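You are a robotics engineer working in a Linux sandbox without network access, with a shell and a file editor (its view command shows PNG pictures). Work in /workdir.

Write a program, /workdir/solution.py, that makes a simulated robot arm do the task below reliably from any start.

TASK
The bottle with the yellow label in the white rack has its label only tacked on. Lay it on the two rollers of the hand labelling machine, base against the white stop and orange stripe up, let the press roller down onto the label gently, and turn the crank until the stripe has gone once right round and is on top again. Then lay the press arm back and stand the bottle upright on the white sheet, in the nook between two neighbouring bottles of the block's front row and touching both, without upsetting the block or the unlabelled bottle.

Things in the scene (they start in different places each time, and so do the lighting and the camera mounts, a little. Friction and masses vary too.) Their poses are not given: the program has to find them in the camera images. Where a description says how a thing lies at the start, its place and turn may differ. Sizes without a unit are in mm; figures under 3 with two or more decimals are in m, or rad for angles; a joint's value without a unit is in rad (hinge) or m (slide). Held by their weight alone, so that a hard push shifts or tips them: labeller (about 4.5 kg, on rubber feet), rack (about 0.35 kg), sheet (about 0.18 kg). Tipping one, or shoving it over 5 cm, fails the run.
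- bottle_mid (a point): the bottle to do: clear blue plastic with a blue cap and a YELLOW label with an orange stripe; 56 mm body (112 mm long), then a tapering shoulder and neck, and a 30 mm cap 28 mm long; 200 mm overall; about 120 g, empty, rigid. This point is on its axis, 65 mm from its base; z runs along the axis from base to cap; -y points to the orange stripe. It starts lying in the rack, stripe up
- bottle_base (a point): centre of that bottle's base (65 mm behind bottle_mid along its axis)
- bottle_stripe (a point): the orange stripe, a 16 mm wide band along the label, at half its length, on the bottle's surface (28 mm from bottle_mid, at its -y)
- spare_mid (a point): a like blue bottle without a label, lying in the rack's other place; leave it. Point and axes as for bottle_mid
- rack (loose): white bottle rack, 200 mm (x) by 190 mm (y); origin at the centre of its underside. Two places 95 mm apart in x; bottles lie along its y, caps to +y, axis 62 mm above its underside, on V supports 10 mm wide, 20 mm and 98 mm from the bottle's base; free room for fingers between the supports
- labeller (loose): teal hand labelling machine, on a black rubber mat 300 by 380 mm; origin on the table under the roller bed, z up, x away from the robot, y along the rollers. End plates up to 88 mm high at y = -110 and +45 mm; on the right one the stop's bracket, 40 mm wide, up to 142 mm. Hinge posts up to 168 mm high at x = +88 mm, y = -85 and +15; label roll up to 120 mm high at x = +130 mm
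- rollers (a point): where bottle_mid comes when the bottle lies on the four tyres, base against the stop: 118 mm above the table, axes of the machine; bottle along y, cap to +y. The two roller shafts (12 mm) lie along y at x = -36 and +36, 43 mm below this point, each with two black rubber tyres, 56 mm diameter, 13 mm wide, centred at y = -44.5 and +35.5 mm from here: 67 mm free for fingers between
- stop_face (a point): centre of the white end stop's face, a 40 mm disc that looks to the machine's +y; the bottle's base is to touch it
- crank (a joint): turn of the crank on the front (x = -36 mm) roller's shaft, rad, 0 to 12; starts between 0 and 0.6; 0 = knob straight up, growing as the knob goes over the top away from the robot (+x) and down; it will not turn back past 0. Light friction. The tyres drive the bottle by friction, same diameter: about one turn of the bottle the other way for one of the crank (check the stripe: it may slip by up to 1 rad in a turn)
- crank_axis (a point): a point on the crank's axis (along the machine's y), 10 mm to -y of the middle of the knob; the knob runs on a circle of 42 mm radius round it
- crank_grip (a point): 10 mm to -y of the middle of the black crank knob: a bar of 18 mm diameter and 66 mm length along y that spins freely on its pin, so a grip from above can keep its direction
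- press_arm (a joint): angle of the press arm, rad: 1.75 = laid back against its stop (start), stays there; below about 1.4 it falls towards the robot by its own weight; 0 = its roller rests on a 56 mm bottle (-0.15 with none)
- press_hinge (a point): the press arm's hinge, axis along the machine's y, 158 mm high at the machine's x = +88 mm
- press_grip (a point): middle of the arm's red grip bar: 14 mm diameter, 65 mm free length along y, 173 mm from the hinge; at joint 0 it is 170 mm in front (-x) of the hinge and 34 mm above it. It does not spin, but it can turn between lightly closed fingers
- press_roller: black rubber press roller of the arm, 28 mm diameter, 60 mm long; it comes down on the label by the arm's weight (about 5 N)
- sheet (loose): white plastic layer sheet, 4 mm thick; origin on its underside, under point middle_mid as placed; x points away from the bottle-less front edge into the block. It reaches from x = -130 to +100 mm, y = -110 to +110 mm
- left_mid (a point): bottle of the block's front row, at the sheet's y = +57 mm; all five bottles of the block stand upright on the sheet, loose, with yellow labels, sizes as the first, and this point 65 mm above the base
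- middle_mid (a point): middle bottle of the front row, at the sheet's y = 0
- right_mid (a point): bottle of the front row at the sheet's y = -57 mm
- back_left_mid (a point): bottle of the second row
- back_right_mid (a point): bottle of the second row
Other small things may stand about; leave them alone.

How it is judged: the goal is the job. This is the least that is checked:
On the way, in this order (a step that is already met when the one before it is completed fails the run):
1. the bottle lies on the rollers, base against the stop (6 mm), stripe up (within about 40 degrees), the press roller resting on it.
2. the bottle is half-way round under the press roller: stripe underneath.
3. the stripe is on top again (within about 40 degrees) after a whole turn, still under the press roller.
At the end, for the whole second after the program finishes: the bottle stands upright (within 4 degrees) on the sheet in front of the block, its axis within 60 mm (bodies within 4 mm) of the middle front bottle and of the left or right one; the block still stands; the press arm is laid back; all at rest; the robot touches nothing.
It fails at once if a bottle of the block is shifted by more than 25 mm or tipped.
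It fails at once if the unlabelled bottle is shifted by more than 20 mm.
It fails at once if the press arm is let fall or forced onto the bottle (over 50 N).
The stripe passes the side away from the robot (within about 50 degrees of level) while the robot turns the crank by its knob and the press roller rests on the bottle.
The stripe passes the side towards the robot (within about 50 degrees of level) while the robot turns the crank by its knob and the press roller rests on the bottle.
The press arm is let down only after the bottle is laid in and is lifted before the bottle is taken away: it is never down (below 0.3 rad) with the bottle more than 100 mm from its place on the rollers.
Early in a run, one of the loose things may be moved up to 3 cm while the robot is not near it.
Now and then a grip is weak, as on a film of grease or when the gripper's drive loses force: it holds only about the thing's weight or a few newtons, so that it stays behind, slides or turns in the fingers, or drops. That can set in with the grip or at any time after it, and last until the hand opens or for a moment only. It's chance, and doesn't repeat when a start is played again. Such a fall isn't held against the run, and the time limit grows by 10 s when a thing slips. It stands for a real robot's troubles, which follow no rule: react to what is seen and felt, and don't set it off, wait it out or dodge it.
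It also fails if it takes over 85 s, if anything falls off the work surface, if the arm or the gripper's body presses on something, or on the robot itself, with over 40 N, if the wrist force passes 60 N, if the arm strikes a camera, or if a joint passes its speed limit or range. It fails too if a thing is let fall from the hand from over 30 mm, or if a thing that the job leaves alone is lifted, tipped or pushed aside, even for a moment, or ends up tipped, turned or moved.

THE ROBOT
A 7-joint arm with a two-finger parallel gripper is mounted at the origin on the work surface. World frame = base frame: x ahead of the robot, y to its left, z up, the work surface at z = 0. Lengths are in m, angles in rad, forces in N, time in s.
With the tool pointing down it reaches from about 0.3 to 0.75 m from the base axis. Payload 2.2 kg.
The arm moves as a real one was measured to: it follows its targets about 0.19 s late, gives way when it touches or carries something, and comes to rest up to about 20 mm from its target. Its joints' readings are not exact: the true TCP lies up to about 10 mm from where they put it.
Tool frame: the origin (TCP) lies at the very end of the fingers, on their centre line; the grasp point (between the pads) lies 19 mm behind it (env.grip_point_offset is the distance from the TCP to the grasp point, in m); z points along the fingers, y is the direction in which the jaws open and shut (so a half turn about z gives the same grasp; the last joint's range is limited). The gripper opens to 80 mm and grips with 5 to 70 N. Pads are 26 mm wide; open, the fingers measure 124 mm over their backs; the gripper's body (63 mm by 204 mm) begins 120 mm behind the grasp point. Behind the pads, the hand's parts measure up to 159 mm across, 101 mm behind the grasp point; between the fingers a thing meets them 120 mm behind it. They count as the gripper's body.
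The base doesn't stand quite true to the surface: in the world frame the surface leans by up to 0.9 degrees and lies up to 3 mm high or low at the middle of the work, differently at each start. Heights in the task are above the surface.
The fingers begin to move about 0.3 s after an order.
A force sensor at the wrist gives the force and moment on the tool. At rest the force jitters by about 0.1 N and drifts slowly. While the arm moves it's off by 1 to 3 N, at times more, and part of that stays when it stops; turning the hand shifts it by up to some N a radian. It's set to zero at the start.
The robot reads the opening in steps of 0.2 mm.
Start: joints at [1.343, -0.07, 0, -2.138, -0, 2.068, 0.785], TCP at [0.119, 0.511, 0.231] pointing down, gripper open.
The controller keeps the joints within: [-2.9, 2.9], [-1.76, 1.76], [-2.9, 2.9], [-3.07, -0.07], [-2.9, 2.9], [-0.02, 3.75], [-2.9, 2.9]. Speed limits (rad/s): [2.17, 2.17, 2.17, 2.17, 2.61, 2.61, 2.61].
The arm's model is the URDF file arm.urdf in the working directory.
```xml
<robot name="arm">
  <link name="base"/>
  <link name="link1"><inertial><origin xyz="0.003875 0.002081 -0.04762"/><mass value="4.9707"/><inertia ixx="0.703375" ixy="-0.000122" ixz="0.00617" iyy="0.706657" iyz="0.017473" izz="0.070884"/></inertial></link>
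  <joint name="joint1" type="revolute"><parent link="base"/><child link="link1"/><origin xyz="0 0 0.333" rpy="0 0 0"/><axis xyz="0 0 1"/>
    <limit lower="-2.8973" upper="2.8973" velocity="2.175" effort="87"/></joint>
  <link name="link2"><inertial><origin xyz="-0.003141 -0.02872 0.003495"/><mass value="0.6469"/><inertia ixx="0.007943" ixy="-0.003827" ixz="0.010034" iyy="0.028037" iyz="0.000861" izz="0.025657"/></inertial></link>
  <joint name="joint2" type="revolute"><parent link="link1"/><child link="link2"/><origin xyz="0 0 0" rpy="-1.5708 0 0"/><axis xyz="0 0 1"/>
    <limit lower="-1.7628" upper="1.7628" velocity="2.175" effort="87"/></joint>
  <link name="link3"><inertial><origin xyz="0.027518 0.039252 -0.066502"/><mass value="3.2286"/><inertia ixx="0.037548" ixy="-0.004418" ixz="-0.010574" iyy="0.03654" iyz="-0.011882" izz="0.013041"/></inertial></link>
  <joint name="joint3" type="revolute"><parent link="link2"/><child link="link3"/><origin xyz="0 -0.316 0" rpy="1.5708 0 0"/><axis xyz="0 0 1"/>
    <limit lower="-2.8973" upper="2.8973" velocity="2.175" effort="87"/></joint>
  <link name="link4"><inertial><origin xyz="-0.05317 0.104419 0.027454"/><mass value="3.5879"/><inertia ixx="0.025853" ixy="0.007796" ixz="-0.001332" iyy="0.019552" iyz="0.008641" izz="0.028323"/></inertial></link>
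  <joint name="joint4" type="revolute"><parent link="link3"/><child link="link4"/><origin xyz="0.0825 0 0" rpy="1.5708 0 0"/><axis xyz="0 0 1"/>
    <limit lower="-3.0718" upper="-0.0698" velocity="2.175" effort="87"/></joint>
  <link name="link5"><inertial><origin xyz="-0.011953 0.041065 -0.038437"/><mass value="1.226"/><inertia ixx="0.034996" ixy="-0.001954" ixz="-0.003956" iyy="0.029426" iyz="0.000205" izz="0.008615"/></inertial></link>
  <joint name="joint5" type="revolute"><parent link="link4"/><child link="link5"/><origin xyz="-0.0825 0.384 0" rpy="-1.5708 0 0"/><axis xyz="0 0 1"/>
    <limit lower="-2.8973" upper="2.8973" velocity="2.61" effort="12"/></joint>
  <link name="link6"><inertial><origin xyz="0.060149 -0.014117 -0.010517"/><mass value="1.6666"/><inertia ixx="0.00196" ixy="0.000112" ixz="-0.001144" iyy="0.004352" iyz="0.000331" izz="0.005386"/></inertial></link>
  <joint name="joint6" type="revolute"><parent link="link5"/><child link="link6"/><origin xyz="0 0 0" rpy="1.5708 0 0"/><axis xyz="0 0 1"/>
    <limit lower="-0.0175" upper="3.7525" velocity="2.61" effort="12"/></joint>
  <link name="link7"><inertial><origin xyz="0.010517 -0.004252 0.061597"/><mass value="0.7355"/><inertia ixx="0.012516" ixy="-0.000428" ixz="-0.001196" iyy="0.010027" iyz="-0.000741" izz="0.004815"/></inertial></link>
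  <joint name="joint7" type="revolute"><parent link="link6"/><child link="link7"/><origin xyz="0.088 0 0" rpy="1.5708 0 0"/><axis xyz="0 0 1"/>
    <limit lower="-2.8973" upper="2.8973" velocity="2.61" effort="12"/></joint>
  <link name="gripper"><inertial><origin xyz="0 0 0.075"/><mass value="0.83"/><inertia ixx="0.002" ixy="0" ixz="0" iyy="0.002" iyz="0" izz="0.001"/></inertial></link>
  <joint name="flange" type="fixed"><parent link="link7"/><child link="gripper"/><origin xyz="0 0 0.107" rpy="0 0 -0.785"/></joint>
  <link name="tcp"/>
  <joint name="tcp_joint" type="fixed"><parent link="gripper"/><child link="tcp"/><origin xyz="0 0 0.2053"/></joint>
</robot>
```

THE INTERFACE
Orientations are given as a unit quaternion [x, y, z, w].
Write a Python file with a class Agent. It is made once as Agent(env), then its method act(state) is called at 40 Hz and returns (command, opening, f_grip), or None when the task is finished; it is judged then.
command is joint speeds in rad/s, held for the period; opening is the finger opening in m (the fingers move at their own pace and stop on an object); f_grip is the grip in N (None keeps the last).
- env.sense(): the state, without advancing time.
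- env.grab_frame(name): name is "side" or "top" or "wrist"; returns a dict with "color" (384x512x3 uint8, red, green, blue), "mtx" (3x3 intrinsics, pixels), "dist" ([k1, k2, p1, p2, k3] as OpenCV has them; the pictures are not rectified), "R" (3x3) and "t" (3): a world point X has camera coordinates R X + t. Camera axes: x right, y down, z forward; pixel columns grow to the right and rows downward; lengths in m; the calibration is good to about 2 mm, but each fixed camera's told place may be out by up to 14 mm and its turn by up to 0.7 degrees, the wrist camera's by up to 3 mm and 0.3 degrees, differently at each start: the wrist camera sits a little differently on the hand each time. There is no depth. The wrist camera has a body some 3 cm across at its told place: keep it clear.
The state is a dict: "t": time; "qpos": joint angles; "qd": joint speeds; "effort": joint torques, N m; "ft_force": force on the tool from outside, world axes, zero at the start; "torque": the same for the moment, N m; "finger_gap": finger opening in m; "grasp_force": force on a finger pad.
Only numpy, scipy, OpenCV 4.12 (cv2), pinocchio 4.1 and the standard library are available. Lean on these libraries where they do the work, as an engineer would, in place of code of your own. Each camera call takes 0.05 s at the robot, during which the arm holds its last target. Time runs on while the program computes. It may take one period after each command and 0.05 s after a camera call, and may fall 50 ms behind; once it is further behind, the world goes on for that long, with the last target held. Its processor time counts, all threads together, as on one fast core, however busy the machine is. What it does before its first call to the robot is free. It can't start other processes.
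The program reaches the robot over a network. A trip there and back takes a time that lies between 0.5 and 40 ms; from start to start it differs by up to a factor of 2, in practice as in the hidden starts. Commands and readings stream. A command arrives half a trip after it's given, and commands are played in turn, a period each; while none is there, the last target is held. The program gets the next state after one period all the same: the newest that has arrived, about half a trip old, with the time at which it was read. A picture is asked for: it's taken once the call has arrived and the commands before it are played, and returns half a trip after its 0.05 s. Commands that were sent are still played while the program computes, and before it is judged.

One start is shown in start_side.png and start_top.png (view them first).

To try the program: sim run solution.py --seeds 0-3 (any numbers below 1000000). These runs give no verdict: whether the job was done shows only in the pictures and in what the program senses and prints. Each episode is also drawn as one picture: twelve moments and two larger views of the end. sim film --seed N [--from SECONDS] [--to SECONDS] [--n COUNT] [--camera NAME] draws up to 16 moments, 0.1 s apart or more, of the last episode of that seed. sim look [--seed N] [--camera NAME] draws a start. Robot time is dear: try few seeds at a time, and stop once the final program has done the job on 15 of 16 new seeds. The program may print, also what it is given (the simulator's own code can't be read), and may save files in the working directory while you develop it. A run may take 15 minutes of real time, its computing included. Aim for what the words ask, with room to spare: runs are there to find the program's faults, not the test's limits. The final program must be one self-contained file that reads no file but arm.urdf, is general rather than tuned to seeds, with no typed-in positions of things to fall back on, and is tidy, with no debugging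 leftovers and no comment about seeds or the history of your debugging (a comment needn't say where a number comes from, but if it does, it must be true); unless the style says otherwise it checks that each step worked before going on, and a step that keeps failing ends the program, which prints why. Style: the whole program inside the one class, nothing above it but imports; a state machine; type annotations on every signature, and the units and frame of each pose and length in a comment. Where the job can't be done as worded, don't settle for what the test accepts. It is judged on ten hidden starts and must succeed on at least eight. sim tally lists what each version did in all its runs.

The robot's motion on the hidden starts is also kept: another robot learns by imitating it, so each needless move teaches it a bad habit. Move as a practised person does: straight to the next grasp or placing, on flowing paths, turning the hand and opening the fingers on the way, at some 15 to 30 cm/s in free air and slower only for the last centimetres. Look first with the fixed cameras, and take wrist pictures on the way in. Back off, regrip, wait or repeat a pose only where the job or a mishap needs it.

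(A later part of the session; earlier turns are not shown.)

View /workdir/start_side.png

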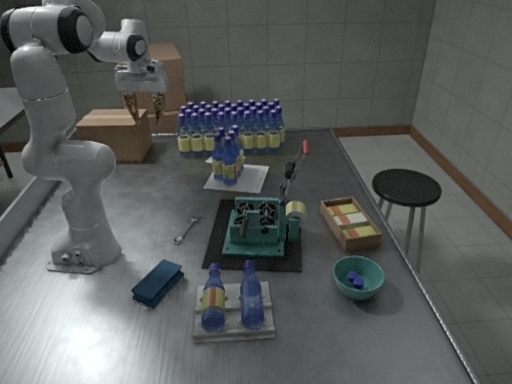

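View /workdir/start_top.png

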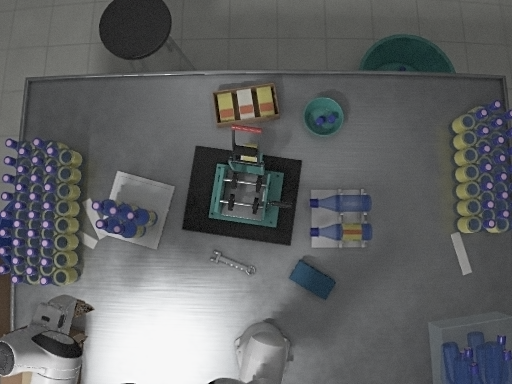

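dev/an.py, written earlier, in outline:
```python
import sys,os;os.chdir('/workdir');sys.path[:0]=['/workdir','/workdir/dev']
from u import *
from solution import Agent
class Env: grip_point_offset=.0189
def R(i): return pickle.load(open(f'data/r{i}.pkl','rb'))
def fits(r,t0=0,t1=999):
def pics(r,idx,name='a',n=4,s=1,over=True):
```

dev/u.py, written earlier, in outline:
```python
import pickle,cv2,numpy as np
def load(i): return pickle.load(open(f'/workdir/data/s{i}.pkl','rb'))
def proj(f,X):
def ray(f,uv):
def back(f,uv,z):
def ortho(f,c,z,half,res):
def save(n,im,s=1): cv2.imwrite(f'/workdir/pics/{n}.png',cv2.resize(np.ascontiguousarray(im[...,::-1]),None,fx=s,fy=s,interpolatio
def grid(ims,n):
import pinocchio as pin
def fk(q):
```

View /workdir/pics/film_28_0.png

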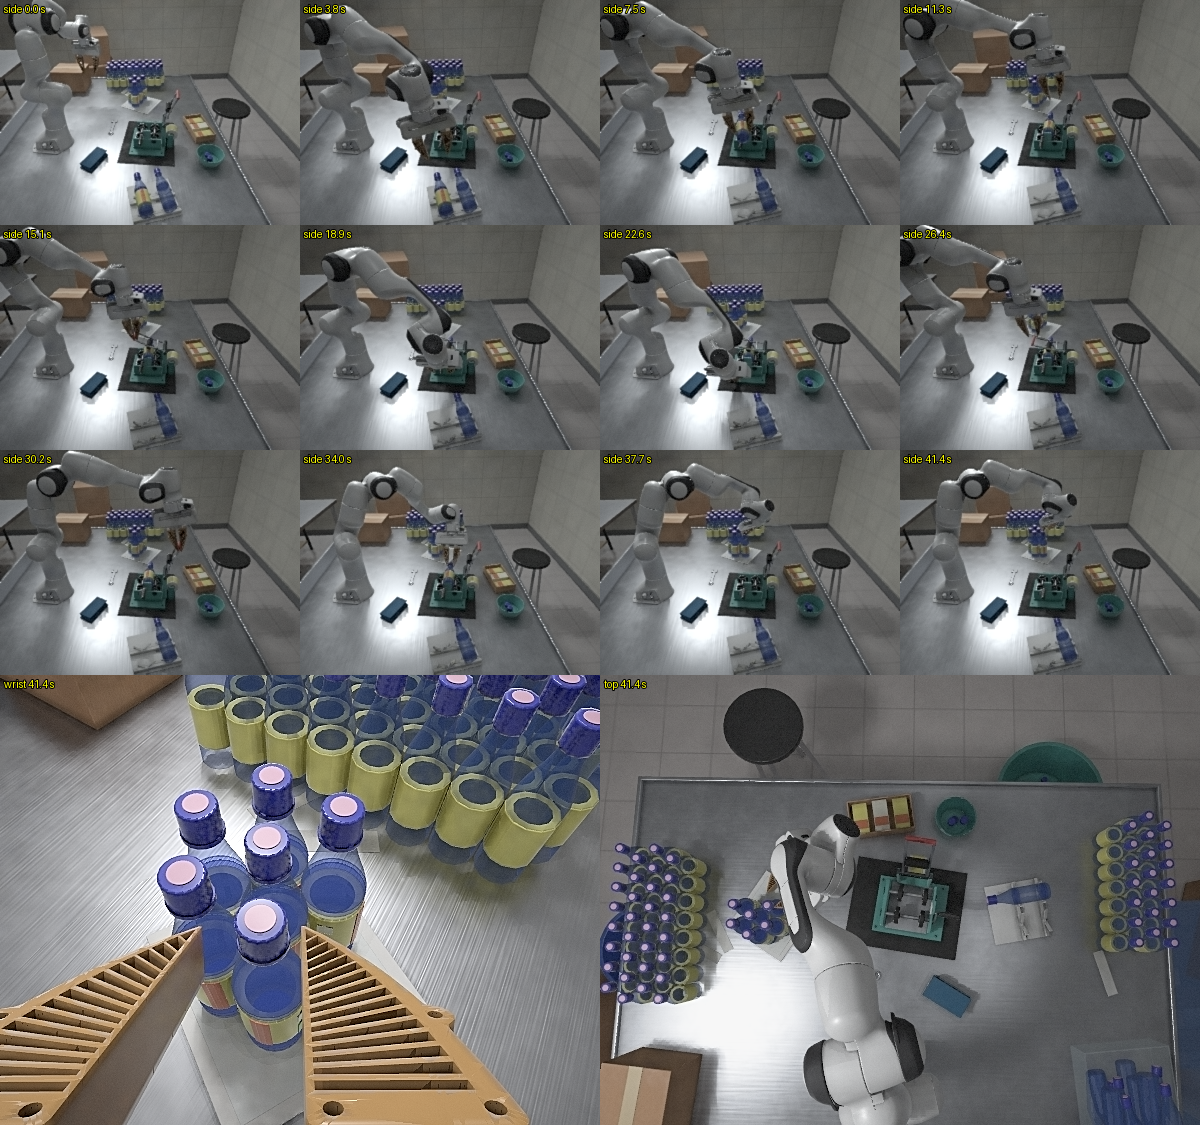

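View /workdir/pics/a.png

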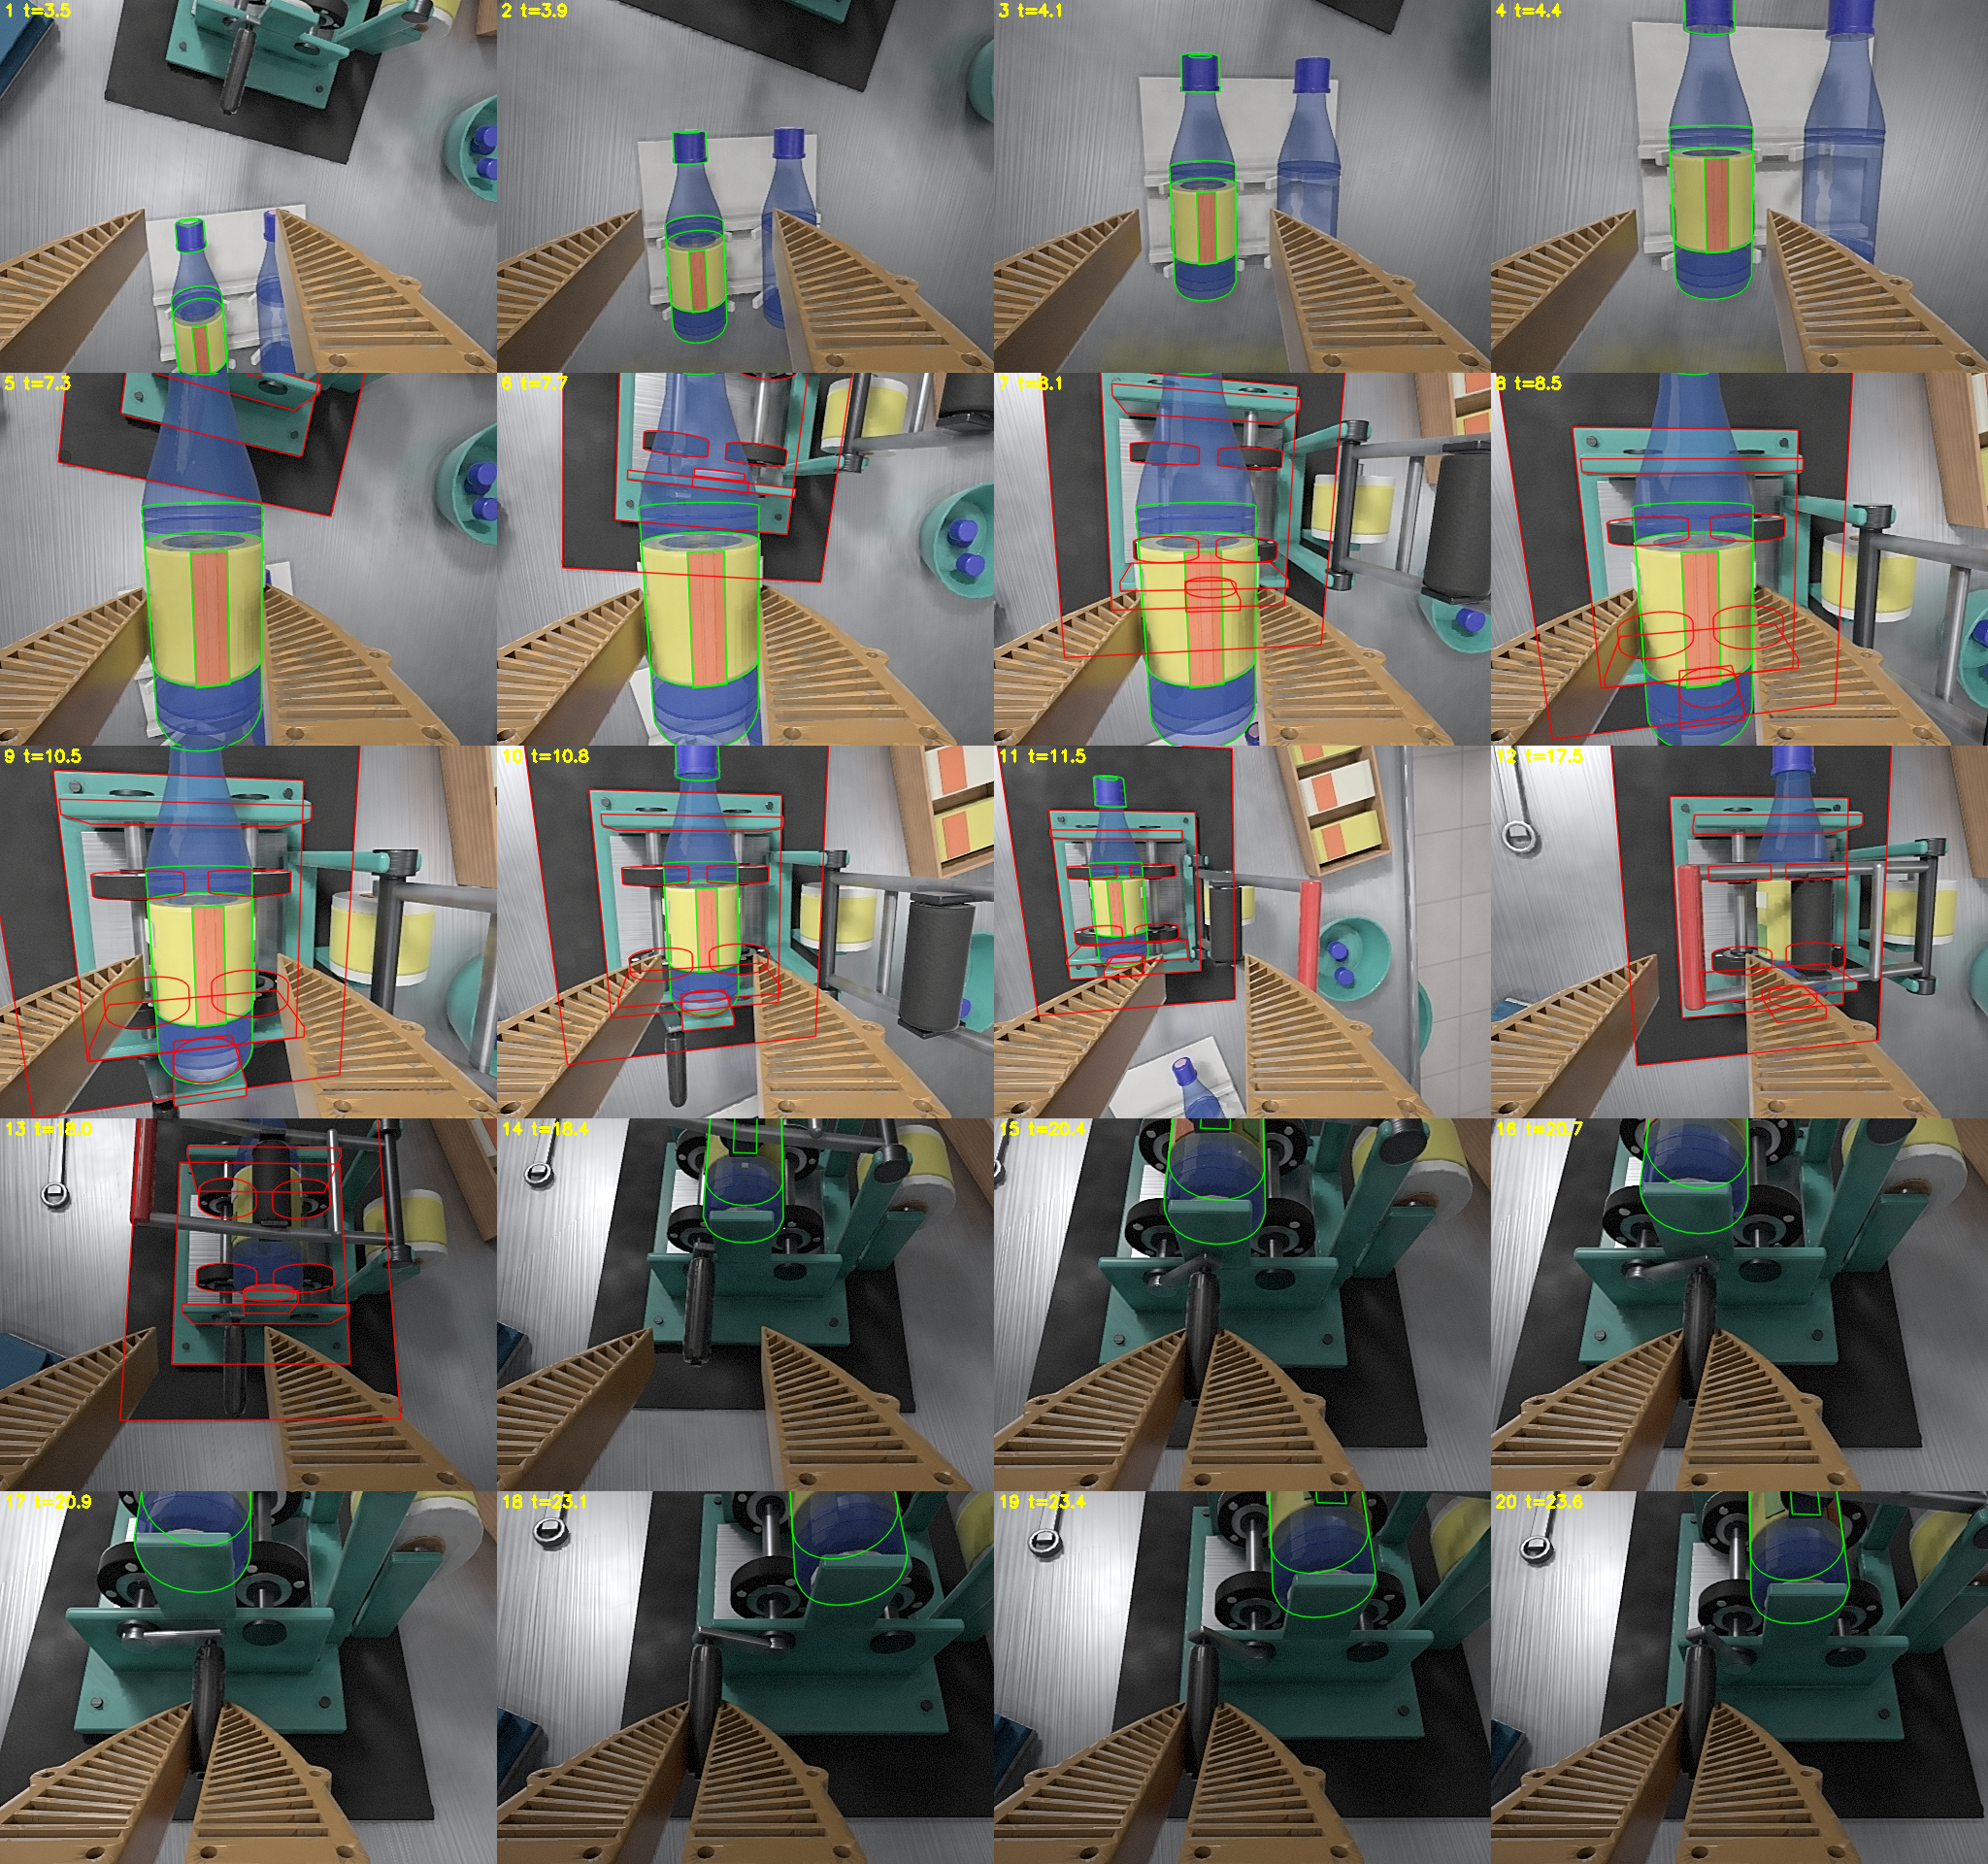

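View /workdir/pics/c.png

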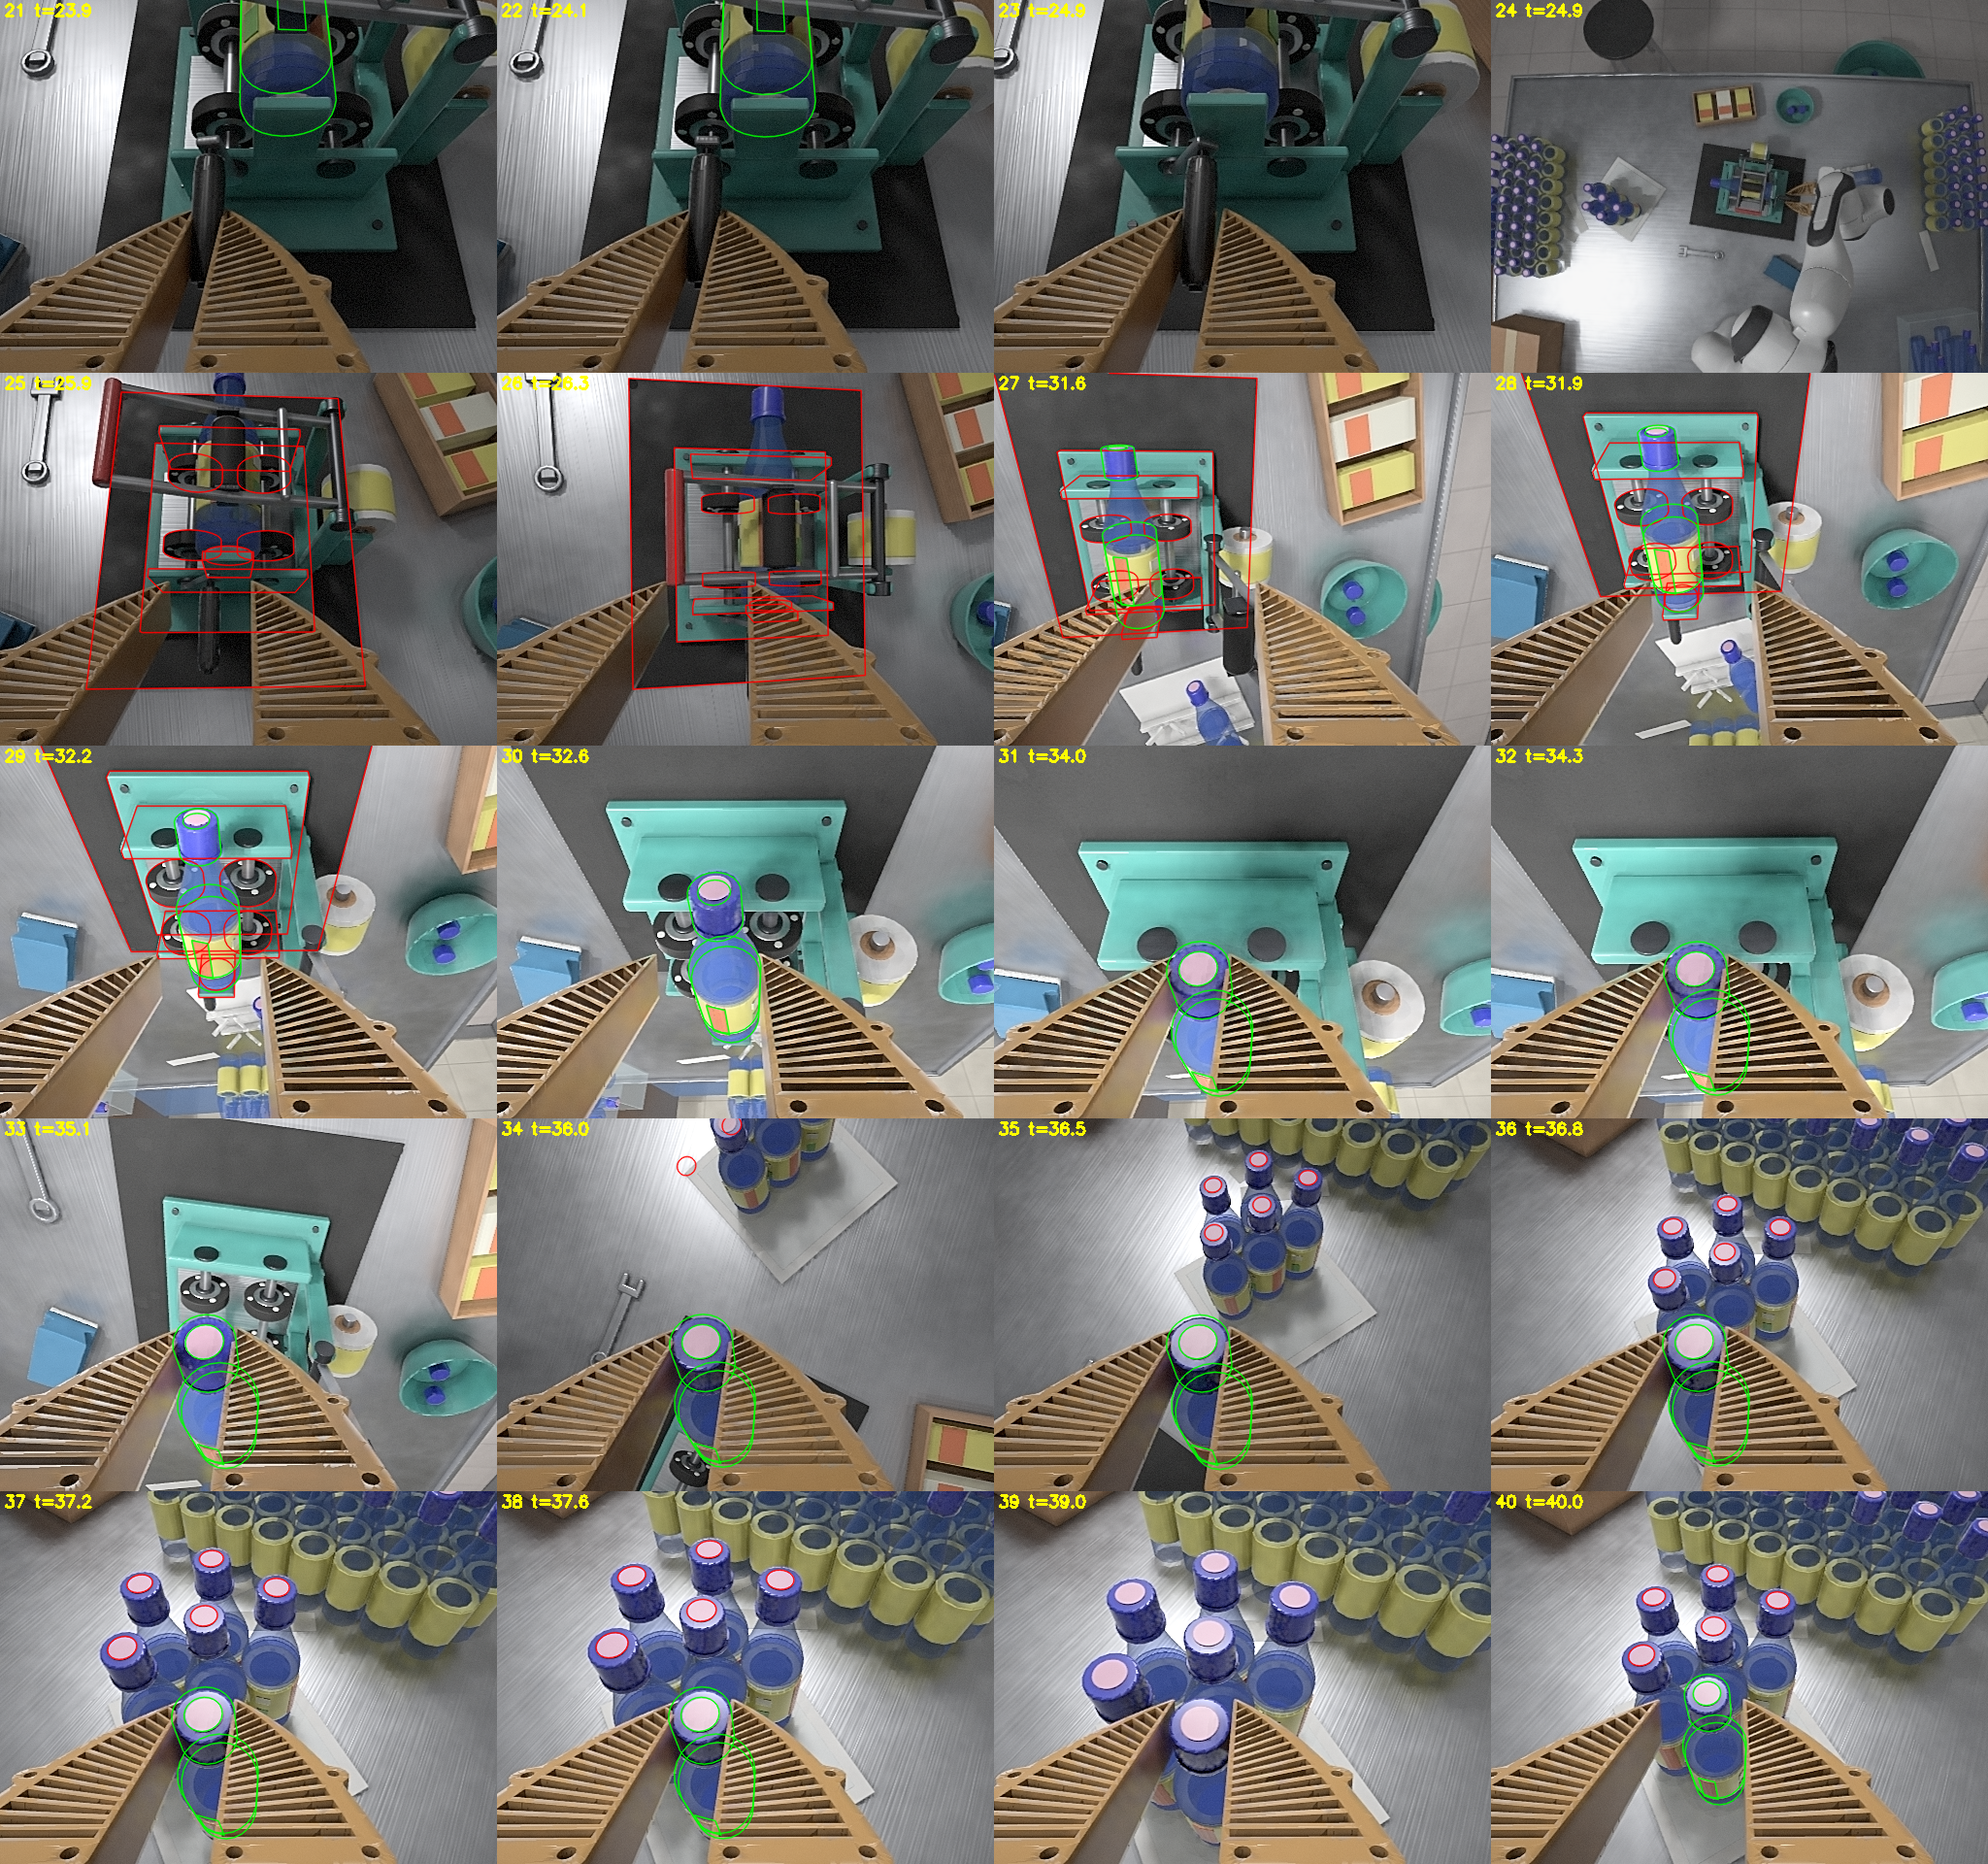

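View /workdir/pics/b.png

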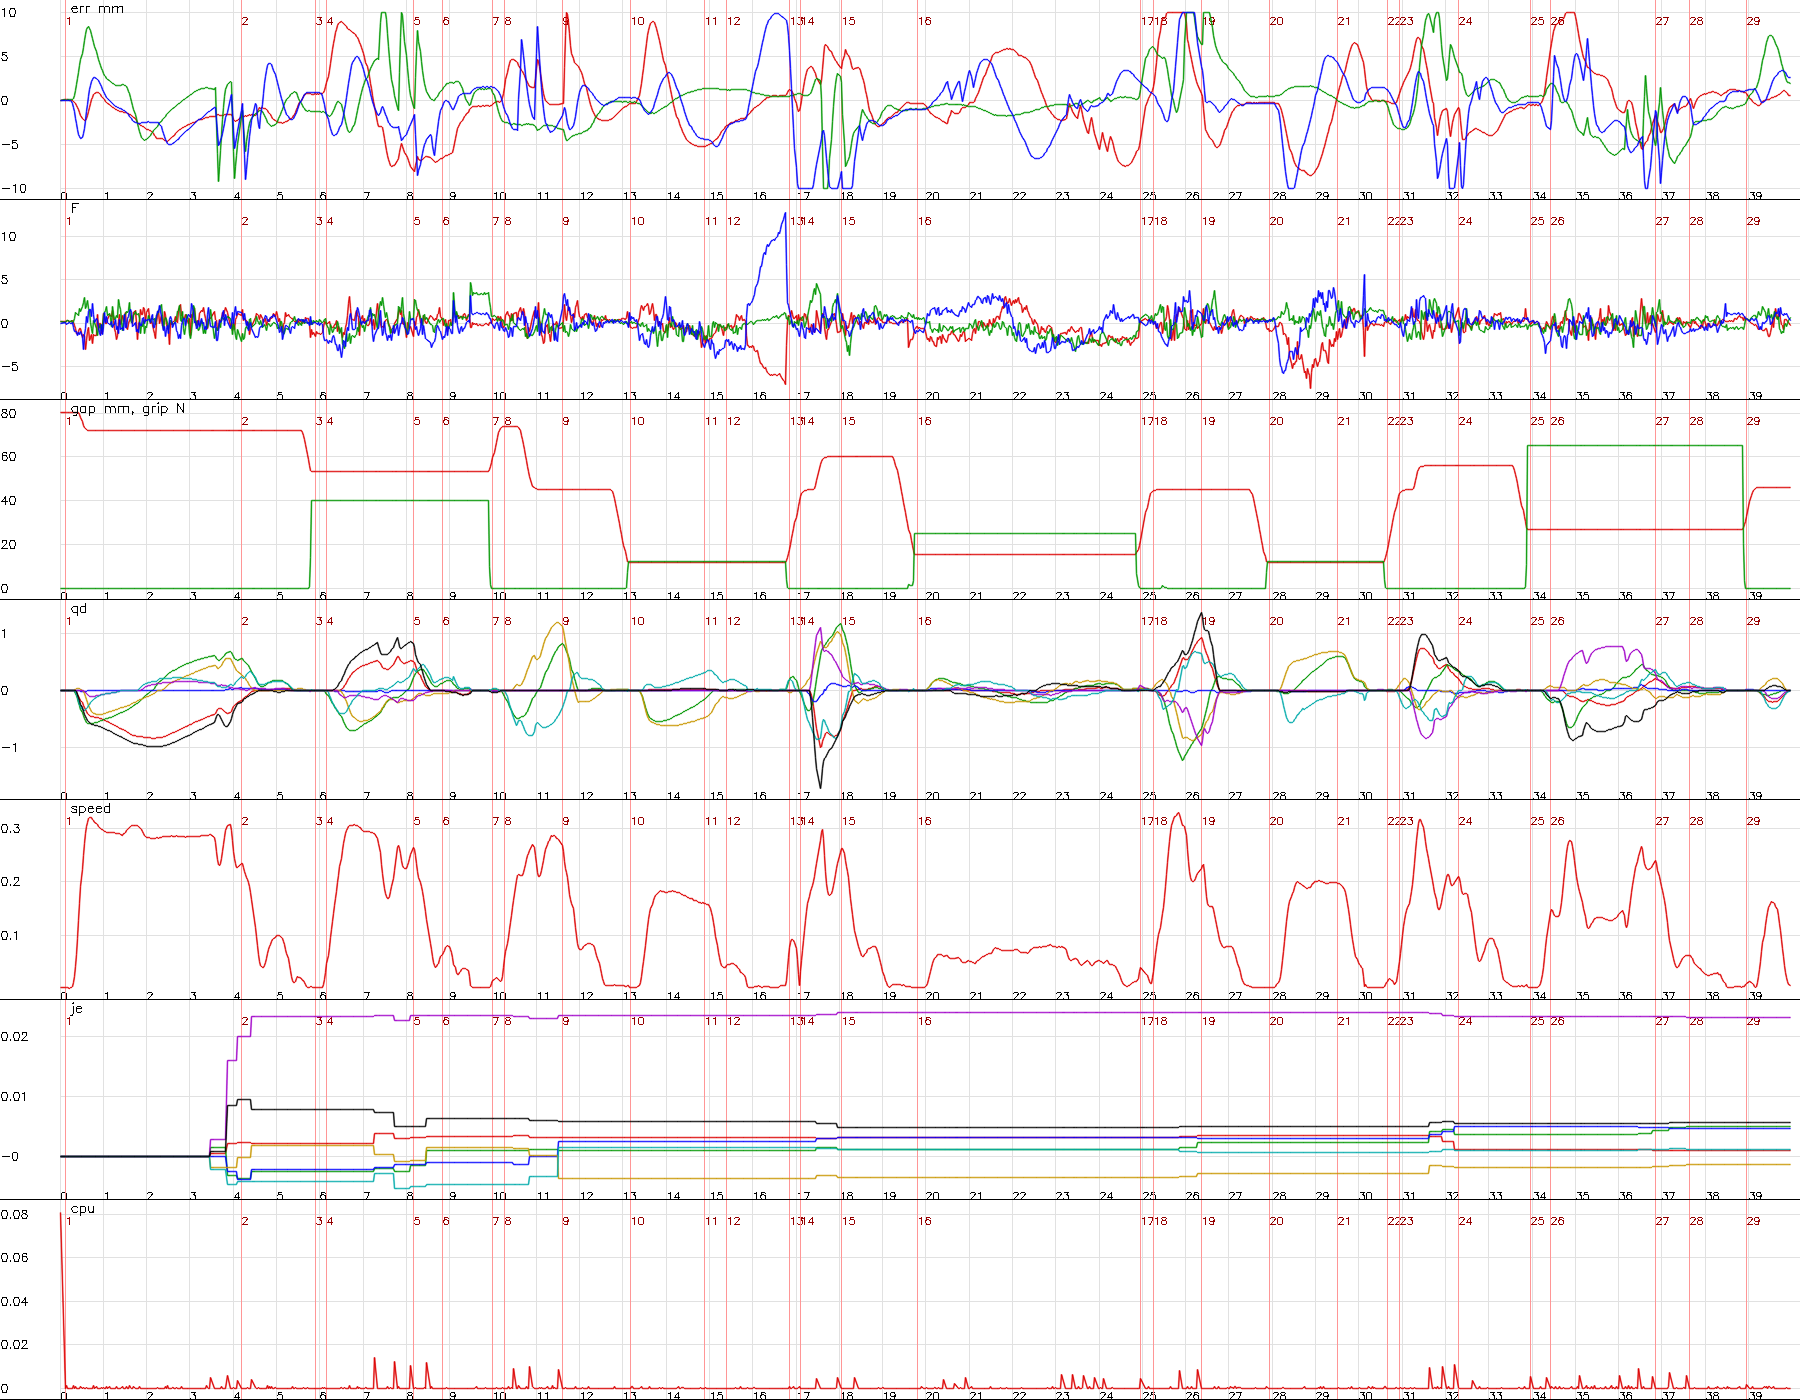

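```bash
cd /workdir/dev; python3 - <<'E'
from an import *
from u import _m,_D,_f
from scipy.optimize import least_squares
from scipy.signal import lfilter
r=R(0);V=r['V']
g=lambda im:(255*(im/255)**.6).astype(np.uint8)
ims=[cv2.resize(g(V[i]['img'][0:110,x:x+170]),None,fx=3,fy=3,interpolation=cv2.INTER_CUBIC) for i,x in ((14,170),(15,150),(16,130),(18,270),(19,270),(20,240),(21,210),(22,200),(23,160))]
ims+=[cv2.resize(g(V[24]['img'][160:215,225:310]),None,fx=6,fy=6,interpolation=cv2.INTER_CUBIC),cv2.resize(g(V[25]['img'][60:170,150:320]),None,fx=3,fy=3),cv2.resize(g(V[26]['img'][110:220,200:370]),None,fx=3,fy=3)]
save('a',grid(ims,3))
L=r['L'];G=lambda k:np.array([l[k] for l in L]);t=G('t');q=G('qpos');qd=G('qd');ef=G('effort');qt=q[0]+np.cumsum(G('cmd'),0)*.025
gr=np.array([pin.computeGeneralizedGravity(_m,_D,x).copy() for x in q]);J=np.array([pin.computeFrameJacobian(_m,_D,x,_f,pin.LOCAL_WORLD_ALIGNED).copy() for x in q])
ok=np.convolve(np.r_[np.diff(t)>.03,0],np.ones(17),'same')==0
def res(x):
    tt=np.arange(0,t[-1],.005);al=.005/(abs(x[26])+.005)
    Q=np.array([q[0,k]+lfilter([al],[1,al-1],np.interp(tt,t,qt[:,k])-q[0,k]) for k in range(7)])
    e=np.array([np.interp(t-x[25],tt,c) for c in Q]).T-q
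    w=np.r_[[x[14]]*3,[x[15]]*3]*np.einsum('nij,nj->ni',J,e)-np.r_[[x[16]]*3,[x[17]]*3]*np.einsum('nij,nj->ni',J,qd)+np.r_[0,0,x[27],0,0,0]
    return (x[:7]*e-x[7:14]*qd+np.einsum('nji,nj->ni',J,w)+x[18:25]-(ef-gr))[ok].ravel()
o=least_squares(res,np.r_[40,30,50,25,35,25,10,4,6,5,5,3,2,1,400,15,37,2,np.zeros(7),.08,.02,0],loss='soft_l1',f_scale=.1,x_scale='jac');print(o.x.round(3),np.std(o.fun))
qdd=np.gradient(qd,t,axis=0);idn=np.array([pin.rnea(_m,_D,x,y,z).copy() for x,y,z in zip(q,qd,qdd)])
free=ok&((G('grasp_force')<1)|(G('grasp_force')>30))
for j in range(7):
    k=free&(abs(qd[:,j])>.01);X=np.c_[np.sign(qd[:,j]),qd[:,j],qdd[:,j],np.ones(len(t)),J[:,2,j]][k];c=np.linalg.lstsq(X,(ef-idn)[k,j],rcond=None)[0];print(j,c.round(2),np.std(X@c-(ef-idn)[k,j]).round(2))
print([round(x*1e3,1) for x in sorted(set(G('finger_gap')[G('grasp_force')>11]))])
E
```

```text
[ 68.371  57.527  29.559  18.594  38.857  25.172  15.309   9.007   9.186  -3.909   4.458   4.2     2.601   1.79  222.417  -3.155  20.044  -0.43   -0.293  -0.278  -0.313
   0.179  -0.038   0.163  -0.005   0.094  -0.      1.085] 0.34968425002813086
0 [ 0.76 -0.6   0.01 -0.46  0.  ] 0.21
1 [ 1.15 -0.22  0.01 -0.3   2.89] 0.32
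2 [ 0.88 -3.15  0.19 -0.19 -1.51] 0.22
3 [ 0.7  -0.16  0.06 -0.02  2.33] 0.21
4 [ 0.87 -0.14  0.05  0.03  2.46] 0.13
5 [ 0.7   0.03  0.04 -0.17  2.62] 0.08
6 [ 0.34 -0.02  0.04  0.    0.  ] 0.01
[np.float64(11.6), np.float64(15.3), np.float64(26.6), np.float64(27.5), np.float64(53.3), np.float64(54.0)]
```

View /workdir/pics/a.png

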